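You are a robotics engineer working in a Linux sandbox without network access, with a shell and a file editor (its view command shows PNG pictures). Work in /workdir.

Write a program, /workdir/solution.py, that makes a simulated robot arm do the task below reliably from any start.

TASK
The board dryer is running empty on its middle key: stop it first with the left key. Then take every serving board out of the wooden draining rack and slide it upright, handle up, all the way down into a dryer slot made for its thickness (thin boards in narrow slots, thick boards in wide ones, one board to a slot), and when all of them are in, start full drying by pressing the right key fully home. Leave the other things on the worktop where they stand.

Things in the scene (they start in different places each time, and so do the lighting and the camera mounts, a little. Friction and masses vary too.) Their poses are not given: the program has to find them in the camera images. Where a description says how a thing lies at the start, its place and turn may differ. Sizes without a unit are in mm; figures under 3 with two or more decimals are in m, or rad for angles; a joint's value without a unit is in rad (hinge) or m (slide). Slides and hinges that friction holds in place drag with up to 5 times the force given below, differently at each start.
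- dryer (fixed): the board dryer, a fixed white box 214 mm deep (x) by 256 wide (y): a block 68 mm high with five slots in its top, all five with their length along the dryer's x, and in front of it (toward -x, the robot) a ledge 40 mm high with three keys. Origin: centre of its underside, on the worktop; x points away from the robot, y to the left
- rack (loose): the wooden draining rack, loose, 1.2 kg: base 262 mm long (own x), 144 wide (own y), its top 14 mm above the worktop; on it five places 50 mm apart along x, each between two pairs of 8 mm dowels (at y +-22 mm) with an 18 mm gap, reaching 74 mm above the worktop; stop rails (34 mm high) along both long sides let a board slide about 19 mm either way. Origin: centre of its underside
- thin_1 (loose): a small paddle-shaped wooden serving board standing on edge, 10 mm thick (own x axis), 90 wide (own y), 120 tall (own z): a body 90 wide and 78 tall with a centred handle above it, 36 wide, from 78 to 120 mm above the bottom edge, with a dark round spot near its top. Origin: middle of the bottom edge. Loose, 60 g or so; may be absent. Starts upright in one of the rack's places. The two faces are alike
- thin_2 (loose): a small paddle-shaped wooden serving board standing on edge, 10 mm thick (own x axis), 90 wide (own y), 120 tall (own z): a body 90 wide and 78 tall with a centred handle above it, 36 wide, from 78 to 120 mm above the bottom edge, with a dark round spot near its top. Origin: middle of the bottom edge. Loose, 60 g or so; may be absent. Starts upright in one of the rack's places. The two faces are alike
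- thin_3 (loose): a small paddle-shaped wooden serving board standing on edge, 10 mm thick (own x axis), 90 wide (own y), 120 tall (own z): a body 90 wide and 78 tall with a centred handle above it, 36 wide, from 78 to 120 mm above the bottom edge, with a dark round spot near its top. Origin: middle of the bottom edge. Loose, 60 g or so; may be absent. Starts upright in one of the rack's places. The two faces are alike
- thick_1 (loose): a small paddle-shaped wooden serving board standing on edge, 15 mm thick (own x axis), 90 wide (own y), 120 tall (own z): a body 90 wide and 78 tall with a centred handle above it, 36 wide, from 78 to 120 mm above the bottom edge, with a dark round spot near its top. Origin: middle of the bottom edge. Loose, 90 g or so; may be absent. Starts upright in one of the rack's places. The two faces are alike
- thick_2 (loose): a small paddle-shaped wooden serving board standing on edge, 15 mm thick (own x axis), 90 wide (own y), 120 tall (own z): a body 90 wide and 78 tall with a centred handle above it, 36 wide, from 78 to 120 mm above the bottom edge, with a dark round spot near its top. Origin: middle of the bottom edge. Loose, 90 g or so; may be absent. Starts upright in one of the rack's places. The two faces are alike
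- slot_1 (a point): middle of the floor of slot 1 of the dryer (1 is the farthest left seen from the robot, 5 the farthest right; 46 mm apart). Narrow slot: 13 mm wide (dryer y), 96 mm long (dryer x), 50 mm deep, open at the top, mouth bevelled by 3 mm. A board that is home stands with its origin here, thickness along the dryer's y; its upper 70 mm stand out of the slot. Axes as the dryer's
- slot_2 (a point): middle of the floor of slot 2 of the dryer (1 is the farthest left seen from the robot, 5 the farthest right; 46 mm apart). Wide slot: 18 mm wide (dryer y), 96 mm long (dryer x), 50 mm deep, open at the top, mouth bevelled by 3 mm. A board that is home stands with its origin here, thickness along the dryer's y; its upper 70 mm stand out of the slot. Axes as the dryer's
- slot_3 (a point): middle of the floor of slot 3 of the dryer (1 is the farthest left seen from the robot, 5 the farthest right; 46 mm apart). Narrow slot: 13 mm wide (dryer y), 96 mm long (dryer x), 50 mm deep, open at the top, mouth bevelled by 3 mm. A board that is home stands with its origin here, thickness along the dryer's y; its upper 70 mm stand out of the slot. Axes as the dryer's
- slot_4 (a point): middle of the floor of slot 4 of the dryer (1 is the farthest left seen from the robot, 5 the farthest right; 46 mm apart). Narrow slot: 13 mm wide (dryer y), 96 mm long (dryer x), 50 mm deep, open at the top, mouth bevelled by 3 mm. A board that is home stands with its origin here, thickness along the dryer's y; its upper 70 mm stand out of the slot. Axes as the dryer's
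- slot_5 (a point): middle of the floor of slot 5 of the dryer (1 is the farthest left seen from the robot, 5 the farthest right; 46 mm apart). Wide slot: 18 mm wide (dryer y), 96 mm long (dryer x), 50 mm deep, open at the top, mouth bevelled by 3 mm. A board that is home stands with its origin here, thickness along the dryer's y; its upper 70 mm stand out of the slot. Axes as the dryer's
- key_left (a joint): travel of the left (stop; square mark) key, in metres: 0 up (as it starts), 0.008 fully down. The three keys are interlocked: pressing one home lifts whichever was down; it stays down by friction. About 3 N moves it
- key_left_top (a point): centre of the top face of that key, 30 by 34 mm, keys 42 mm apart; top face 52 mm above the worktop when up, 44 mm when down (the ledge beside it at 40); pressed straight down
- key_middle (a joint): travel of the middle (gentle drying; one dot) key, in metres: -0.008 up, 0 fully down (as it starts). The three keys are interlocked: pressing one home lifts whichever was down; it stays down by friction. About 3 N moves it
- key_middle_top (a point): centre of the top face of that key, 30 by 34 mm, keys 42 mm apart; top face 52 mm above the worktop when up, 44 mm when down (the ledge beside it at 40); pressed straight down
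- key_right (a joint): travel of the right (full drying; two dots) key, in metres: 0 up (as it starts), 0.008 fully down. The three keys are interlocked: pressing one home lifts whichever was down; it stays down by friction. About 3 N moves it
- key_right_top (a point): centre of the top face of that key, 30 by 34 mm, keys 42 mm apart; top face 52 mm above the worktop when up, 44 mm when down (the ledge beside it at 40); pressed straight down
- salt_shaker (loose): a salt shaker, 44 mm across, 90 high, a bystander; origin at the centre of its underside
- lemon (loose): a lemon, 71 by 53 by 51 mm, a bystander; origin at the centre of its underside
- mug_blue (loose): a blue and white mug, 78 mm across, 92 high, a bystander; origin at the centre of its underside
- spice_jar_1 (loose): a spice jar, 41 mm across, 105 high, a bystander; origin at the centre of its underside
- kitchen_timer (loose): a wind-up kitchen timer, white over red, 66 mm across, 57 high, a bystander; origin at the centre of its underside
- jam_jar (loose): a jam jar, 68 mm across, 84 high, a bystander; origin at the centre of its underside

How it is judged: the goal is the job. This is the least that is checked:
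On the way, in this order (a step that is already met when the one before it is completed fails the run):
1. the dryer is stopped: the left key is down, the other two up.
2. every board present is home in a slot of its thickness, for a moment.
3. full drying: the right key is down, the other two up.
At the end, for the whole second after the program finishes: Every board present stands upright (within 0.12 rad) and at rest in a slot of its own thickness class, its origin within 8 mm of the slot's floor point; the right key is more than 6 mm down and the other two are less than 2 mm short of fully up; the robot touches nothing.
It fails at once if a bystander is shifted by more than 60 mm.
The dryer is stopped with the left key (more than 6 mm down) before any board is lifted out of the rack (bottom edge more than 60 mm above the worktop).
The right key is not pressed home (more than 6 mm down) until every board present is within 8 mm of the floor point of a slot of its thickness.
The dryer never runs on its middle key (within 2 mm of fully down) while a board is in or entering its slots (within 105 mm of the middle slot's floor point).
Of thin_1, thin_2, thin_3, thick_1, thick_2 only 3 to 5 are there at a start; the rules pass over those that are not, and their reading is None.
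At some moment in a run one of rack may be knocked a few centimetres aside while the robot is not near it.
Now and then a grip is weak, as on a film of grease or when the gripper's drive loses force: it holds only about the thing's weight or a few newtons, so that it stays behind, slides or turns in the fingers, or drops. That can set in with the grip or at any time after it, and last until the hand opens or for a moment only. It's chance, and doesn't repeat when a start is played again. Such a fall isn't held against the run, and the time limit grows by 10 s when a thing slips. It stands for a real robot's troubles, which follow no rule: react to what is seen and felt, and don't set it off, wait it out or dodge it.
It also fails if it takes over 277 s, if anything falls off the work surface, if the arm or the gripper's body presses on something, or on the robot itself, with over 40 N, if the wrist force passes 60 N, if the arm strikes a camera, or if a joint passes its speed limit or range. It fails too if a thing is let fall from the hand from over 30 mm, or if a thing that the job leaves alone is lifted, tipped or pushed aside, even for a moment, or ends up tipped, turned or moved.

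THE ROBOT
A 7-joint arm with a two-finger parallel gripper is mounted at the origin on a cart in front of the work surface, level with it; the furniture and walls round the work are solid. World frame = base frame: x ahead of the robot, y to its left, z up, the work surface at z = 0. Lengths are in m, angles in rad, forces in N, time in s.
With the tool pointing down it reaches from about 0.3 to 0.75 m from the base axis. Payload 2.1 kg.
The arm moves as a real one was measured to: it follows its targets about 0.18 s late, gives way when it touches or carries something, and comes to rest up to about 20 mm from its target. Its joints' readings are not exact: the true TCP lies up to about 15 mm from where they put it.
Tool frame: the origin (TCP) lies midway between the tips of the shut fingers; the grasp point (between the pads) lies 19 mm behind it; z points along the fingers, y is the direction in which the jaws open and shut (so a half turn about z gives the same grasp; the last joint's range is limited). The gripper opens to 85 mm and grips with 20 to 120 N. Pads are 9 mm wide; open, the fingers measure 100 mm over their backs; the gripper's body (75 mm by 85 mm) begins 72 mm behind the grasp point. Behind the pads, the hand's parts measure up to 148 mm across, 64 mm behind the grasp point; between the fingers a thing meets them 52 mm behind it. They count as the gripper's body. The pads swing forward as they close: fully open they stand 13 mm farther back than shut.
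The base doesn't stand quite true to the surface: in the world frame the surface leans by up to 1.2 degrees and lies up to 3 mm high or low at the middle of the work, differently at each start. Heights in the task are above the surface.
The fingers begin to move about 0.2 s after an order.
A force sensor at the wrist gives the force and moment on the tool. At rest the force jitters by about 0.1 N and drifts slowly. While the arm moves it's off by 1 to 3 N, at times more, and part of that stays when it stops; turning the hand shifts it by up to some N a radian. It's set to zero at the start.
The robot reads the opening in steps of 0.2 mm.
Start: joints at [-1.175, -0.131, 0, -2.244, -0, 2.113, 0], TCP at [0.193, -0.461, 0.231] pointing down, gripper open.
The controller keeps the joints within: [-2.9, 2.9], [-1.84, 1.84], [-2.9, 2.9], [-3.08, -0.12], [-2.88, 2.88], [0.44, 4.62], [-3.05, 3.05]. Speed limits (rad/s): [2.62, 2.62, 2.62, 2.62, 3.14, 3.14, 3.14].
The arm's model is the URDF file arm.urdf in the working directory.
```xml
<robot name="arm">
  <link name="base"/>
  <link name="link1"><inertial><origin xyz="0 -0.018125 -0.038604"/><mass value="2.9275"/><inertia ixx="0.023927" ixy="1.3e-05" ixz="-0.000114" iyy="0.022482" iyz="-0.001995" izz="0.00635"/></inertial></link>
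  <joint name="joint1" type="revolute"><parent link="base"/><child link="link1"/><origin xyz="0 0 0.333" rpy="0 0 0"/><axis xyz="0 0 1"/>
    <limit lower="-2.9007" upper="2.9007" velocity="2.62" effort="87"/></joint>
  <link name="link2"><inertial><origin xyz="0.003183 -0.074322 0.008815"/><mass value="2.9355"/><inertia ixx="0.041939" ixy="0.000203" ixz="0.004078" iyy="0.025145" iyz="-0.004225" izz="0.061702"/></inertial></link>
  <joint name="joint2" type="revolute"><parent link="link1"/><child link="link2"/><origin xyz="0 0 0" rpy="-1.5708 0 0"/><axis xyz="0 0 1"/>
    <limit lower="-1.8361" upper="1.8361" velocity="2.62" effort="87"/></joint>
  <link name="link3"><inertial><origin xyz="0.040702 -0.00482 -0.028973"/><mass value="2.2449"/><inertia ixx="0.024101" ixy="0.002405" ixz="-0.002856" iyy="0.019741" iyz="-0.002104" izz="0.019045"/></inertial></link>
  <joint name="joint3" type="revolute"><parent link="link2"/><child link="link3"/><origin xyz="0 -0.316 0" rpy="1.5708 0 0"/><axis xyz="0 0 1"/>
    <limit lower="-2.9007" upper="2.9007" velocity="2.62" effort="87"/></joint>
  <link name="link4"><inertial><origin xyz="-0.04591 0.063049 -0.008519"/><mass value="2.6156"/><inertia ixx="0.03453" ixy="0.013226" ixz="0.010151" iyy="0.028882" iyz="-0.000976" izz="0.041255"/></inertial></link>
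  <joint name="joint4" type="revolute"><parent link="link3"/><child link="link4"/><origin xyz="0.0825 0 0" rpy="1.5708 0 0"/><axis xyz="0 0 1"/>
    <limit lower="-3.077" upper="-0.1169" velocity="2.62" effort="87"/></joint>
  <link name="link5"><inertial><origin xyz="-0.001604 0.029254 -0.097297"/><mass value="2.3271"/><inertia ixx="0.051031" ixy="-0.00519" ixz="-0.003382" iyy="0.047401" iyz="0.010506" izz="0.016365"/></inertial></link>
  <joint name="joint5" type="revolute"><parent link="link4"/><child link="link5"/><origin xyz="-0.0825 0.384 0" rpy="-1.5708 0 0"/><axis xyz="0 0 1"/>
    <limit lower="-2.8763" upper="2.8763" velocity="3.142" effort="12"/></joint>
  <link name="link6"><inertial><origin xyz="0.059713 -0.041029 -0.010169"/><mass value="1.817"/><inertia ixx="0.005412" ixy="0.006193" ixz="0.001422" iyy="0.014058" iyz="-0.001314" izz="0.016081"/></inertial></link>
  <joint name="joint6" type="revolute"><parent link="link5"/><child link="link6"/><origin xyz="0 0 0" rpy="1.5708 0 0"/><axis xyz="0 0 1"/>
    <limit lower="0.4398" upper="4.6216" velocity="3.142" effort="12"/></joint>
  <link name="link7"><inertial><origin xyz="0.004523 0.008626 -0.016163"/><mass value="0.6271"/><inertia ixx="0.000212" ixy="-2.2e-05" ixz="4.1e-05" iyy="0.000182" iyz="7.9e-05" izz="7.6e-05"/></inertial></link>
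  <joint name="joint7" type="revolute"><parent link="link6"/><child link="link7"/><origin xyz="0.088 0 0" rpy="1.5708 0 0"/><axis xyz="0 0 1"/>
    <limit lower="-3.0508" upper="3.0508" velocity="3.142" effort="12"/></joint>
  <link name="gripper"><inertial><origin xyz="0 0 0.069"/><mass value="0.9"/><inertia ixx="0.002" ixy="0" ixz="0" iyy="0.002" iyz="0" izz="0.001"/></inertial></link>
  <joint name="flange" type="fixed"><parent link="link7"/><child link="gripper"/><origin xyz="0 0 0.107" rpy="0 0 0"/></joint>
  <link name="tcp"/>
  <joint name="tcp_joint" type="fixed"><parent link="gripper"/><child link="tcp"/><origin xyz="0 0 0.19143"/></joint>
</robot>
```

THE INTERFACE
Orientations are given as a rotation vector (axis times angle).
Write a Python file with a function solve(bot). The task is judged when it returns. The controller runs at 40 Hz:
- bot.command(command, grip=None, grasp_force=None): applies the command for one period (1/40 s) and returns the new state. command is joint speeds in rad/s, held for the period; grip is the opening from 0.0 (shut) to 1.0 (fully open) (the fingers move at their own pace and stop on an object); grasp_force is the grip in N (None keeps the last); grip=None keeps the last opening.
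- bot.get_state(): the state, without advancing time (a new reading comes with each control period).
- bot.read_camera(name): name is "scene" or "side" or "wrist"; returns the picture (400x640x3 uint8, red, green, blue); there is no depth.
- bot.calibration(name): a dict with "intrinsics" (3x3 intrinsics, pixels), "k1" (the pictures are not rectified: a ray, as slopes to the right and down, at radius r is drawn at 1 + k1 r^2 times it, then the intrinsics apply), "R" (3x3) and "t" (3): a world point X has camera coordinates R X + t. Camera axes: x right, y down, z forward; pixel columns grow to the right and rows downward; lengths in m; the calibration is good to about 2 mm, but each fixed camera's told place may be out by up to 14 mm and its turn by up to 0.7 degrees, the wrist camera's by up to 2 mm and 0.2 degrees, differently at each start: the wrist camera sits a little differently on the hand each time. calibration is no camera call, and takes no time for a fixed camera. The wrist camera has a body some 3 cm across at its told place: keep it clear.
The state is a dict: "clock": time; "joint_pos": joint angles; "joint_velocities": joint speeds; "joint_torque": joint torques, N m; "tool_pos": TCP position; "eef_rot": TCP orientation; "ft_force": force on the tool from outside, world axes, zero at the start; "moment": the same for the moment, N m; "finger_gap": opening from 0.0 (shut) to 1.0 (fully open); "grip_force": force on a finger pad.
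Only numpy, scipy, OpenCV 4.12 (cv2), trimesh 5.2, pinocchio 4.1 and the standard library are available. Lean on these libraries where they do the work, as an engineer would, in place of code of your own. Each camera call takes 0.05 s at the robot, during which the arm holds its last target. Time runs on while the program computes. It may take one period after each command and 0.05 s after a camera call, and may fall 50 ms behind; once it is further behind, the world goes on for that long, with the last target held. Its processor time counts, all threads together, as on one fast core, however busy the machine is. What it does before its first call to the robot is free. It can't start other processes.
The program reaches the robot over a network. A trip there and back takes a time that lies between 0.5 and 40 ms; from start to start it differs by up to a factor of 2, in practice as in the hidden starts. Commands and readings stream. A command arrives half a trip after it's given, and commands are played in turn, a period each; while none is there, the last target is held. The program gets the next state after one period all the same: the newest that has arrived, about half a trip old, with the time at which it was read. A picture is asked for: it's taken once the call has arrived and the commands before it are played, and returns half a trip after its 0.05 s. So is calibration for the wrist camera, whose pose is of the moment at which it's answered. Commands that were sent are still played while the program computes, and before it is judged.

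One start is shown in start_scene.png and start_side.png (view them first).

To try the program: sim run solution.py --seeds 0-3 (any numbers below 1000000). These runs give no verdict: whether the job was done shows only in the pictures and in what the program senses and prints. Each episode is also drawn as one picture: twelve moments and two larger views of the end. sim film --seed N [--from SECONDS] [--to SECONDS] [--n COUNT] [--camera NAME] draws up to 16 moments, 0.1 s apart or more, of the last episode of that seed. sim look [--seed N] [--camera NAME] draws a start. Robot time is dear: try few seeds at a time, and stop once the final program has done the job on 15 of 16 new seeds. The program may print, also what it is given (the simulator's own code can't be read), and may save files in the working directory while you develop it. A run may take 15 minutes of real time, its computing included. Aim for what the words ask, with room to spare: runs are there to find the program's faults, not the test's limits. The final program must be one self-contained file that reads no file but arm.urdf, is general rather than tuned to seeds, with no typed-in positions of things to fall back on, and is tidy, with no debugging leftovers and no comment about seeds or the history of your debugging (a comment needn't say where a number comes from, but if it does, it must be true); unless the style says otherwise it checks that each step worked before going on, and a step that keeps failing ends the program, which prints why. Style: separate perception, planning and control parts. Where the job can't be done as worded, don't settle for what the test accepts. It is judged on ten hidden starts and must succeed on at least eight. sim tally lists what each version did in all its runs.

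View /workdir/start_scene.png

View /workdir/start_side.png

```bash
cd /workdir; ls -la; sim --help; nproc; python -V
```

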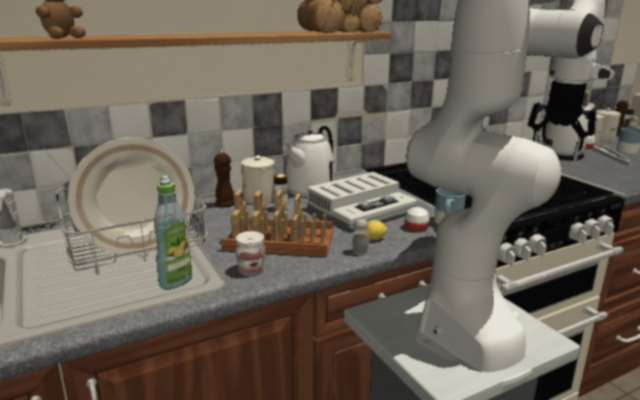

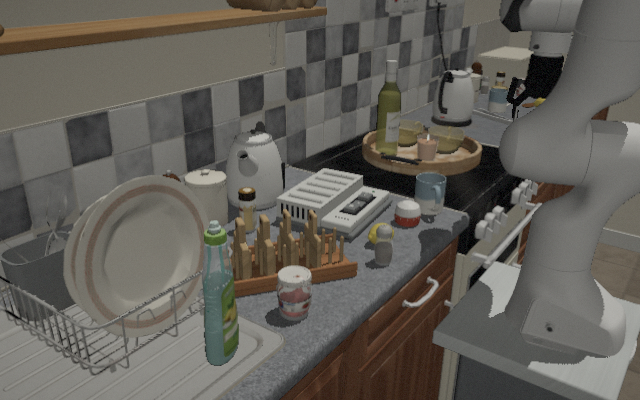

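```text
total 720
drwxr-xr-x  3 agent agent   4096 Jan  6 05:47 .
drwxr-xr-x 23 root  root    4096 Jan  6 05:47 ..
-rw-r--r--  1 agent agent   3549 Jan  1  1970 arm.urdf
drwxr-xr-x  2 agent agent   4096 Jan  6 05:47 pics
-rw-r--r--  1 agent agent 300921 Jan  1  1970 start_scene.png
-rw-r--r--  1 agent agent 414118 Jan  1  1970 start_side.png
usage: sim [-h] {run,look,film,tally} ...

positional arguments:
  {run,look,film,tally}

options:
  -h, --help            show this help message and exit
4
Python 3.13.15
```

```bash
cd /workdir; for c in run look film tally; do sim $c --help; done; ls pics; for s in 1 2 3 4; do sim look --seed $s --camera side; done; ls pics
```

```text
usage: sim run [-h] [--seeds SEEDS] [--film] program

positional arguments:
  program

options:
  -h, --help     show this help message and exit
  --seeds SEEDS
  --film
usage: sim look [-h] [--seed SEED] [--camera CAMERA]

options:
  -h, --help       show this help message and exit
  --seed SEED
  --camera CAMERA
usage: sim film [-h] [--seed SEED] [--from START] [--to STOP] [--n N]
                [--camera CAMERA]

options:
  -h, --help       show this help message and exit
  --seed SEED
  --from START
  --to STOP
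  --n N
  --camera CAMERA
usage: sim tally [-h] [program]

positional arguments:
  program

options:
  -h, --help  show this help message and exit
picture: /workdir/pics/look_1.png
picture: /workdir/pics/look_2.png
picture: /workdir/pics/look_3.png
picture: /workdir/pics/look_4.png
look_1.png
look_2.png
look_3.png
look_4.png
```

```bash
cd /workdir; python -c "
import cv2,numpy as np
a=[cv2.imread(f'pics/look_{i}.png') for i in (1,2,3,4)]
print(a[0].shape)
cv2.imwrite('m.png',np.vstack([np.hstack(a[:2]),np.hstack(a[2:])]))"
for s in 1 2 3 4; do sim look --seed $s --camera scene; done
python -c "
import cv2,numpy as np
a=[cv2.imread(f'pics/look_{i}.png') for i in (1,2,3,4)]
cv2.imwrite('m2.png',np.vstack([np.hstack(a[:2]),np.hstack(a[2:])]))"; sim look --seed 1 --camera wrist
```

View /workdir/m.png

View /workdir/m2.png

View /workdir/pics/look_1.png

```text
(400, 640, 3)
picture: /workdir/pics/look_5.png
picture: /workdir/pics/look_6.png
picture: /workdir/pics/look_7.png
picture: /workdir/pics/look_8.png
picture: /workdir/pics/look_9.png
```

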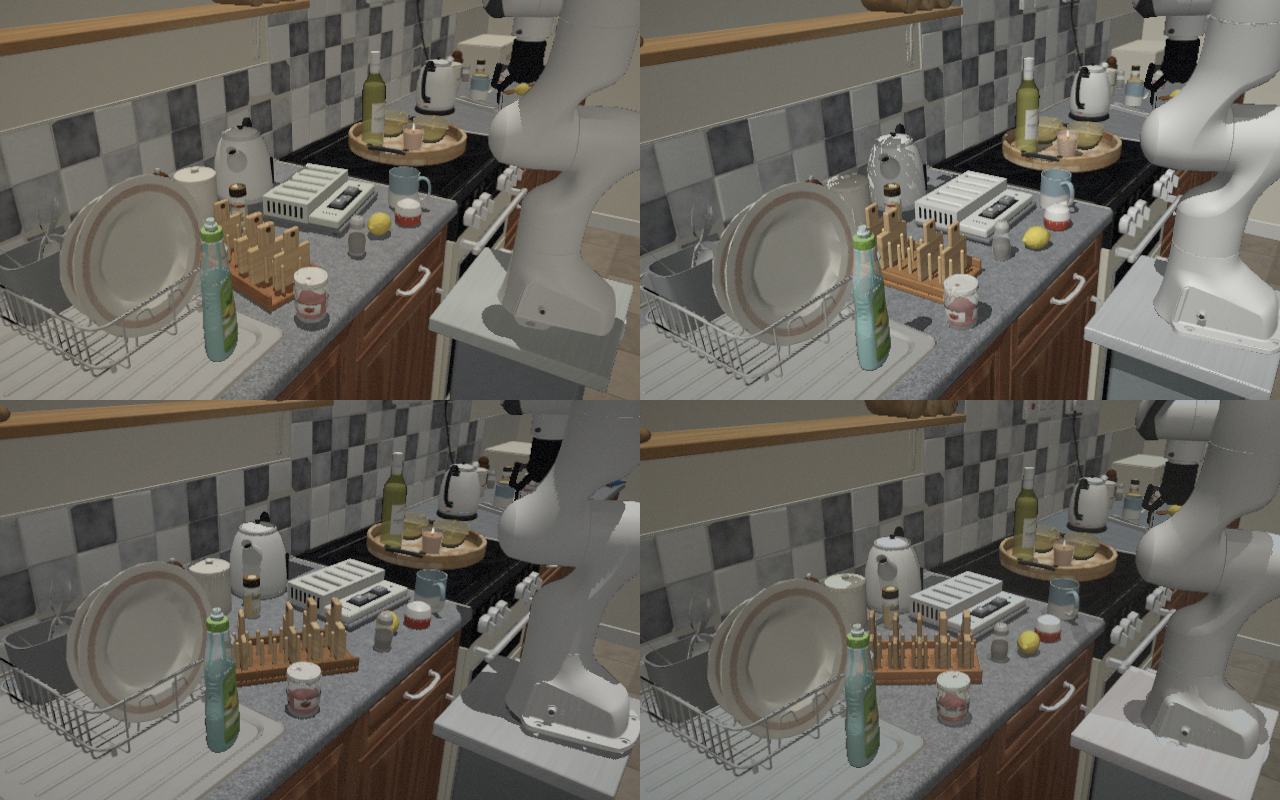

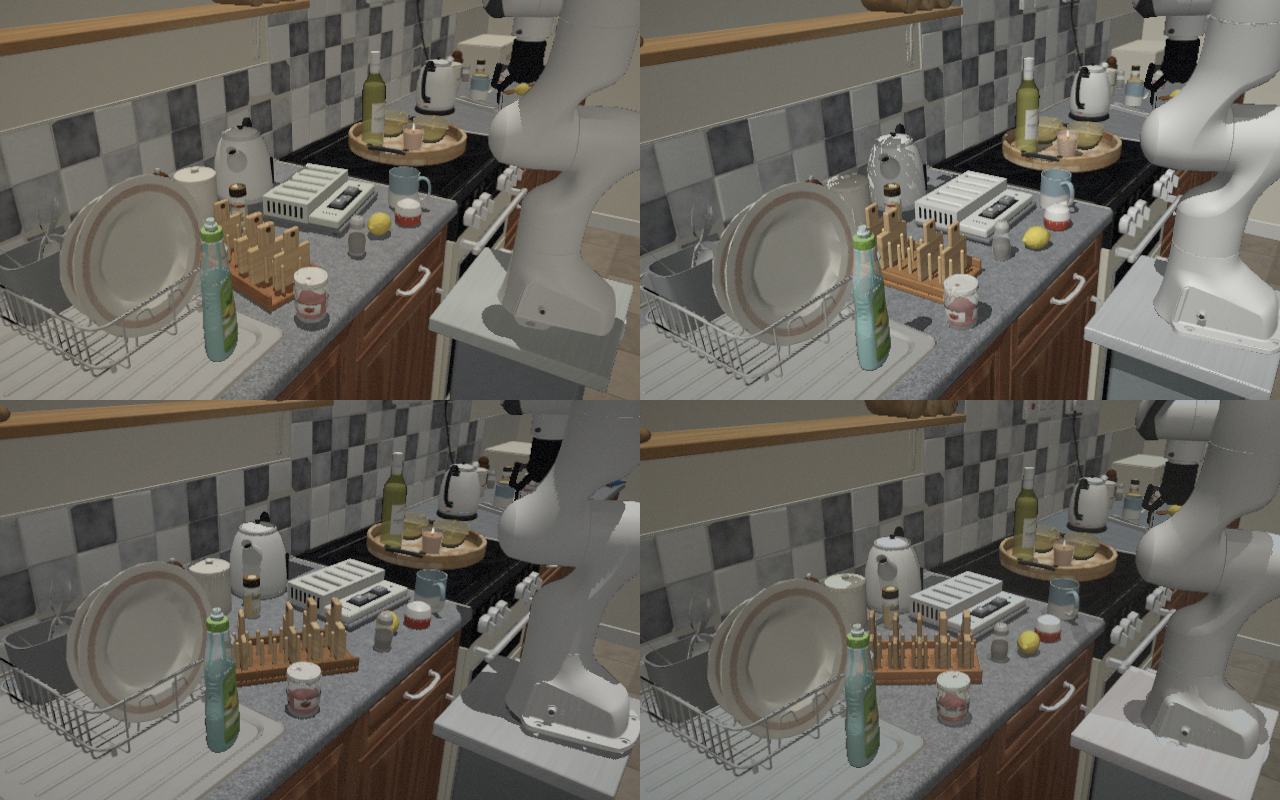

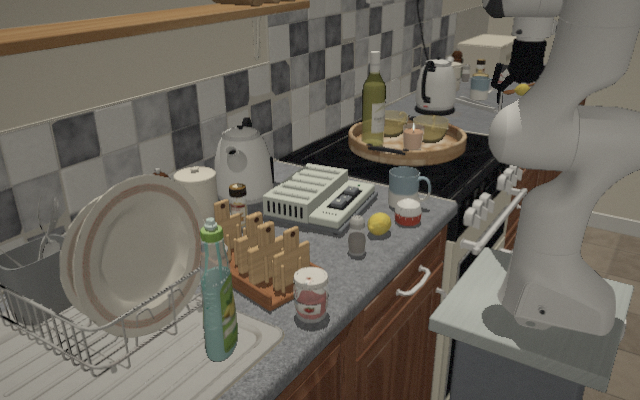

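```bash
cd /workdir; python -c "
import cv2,numpy as np
a=[cv2.imread(f'pics/look_{i}.png') for i in (5,6,7,9)]
cv2.imwrite('m2.png',np.vstack([np.hstack(a[:2]),np.hstack(a[2:])]))"
cat > p0.py <<'E'
import numpy as np
def solve(bot):
    np.set_printoptions(precision=4,suppress=True)
    s=bot.get_state(); print(s)
    for n in ("scene","side","wrist"):
        c=bot.calibration(n); print(n,c); R=np.array(c['R']);print('pos',-R.T@np.array(c['t']))
    from scipy.spatial.transform import Rotation as Ro
    Rt=Ro.from_rotvec(s['eef_rot']).as_matrix()
    print(Rt.T@R.T, Rt.T@(-R.T@np.array(c['t'])-s['tool_pos']))
E
sim run p0.py --seeds 0
```

View /workdir/m2.png

```text
seed 0: ran (1.32 s)
  peaks (forces smoothed over 0.04 s; joint_speed as a share of its limit): {'wrist_N': 0.04, 'joint_speed': 0.0}
  printed:
    {'clock': 0.0, 'joint_pos': array([-1.175 , -0.1311,  0.    , -2.2482, -0.    ,  2.1127,  0.    ]), 'joint_velocities': array([-0.0017, -0.0006, -0.0012, -0.0004,  0.0008,  0.0022,  0.0002]), 'joint_torque': array([ -0.1415, -26.5822,  -0.2405,  23.7874,   0.6732,   2.5649,
             0.06  ]), 'tool_pos': array([ 0.1921, -0.4596,  0.2292]), 'eef_rot': array([-2.6128,  1.74  ,  0.0057]), 'ft_force': array([0., 0., 0.]), 'moment': array([-0.0021, -0.0014, -0.0032]), 'grip_force': 0.0, 'finger_gap': 1.0007142857142857}
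    scene {'intrinsics': array([[515.3618,   0.    , 324.8829],
           [  0.    , 515.3618, 195.3395],
           [  0.    ,   0.    ,   1.    ]]), 'k1': 0.02812380592337726, 'R': array([[-0.5013, -0.8644, -0.0387],
           [-0.3042,  0.218 , -0.9273],
           [ 0.81  , -0.4531, -0.3723]]), 't': array([0.2209, 0.2141, 0.9858])}
    pos [-0.6226  0.591   0.5741]
    side {'intrinsics': array([[564.1556,   0.    , 316.5238],
           [  0.    , 564.1556, 207.9886],
           [  0.    ,   0.    ,   1.    ]]), 'k1': 0.03121068512669066, 'R': array([[-0.8283, -0.56  , -0.0173],
           [-0.2202,  0.3538, -0.909 ],
           [ 0.5152, -0.7491, -0.4163]]), 't': array([0.4184, 0.1714, 1.0657])}
    pos [-0.1648  0.9721  0.6068]
    wrist {'intrinsics': array([[419.8695,   0.    , 320.8105],
           [  0.    , 419.8695, 198.2695],
           [  0.    ,   0.    ,   1.    ]]), 'k1': -0.1119259477261632, 'R': array([[ 0.9229,  0.3849,  0.0003],
           [ 0.372 , -0.8921,  0.2566],
           [ 0.0991, -0.2367, -0.9665]]), 't': array([-0.0049, -0.5137,  0.2772])}
    pos [ 0.1682 -0.3908  0.3997]
    [[ 0.0007  0.9654  0.2609]
     [-1.      0.0007 -0.0002]
     [-0.0003 -0.2609  0.9654]] [-0.0735 -0.0045 -0.1702]
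1 run
```

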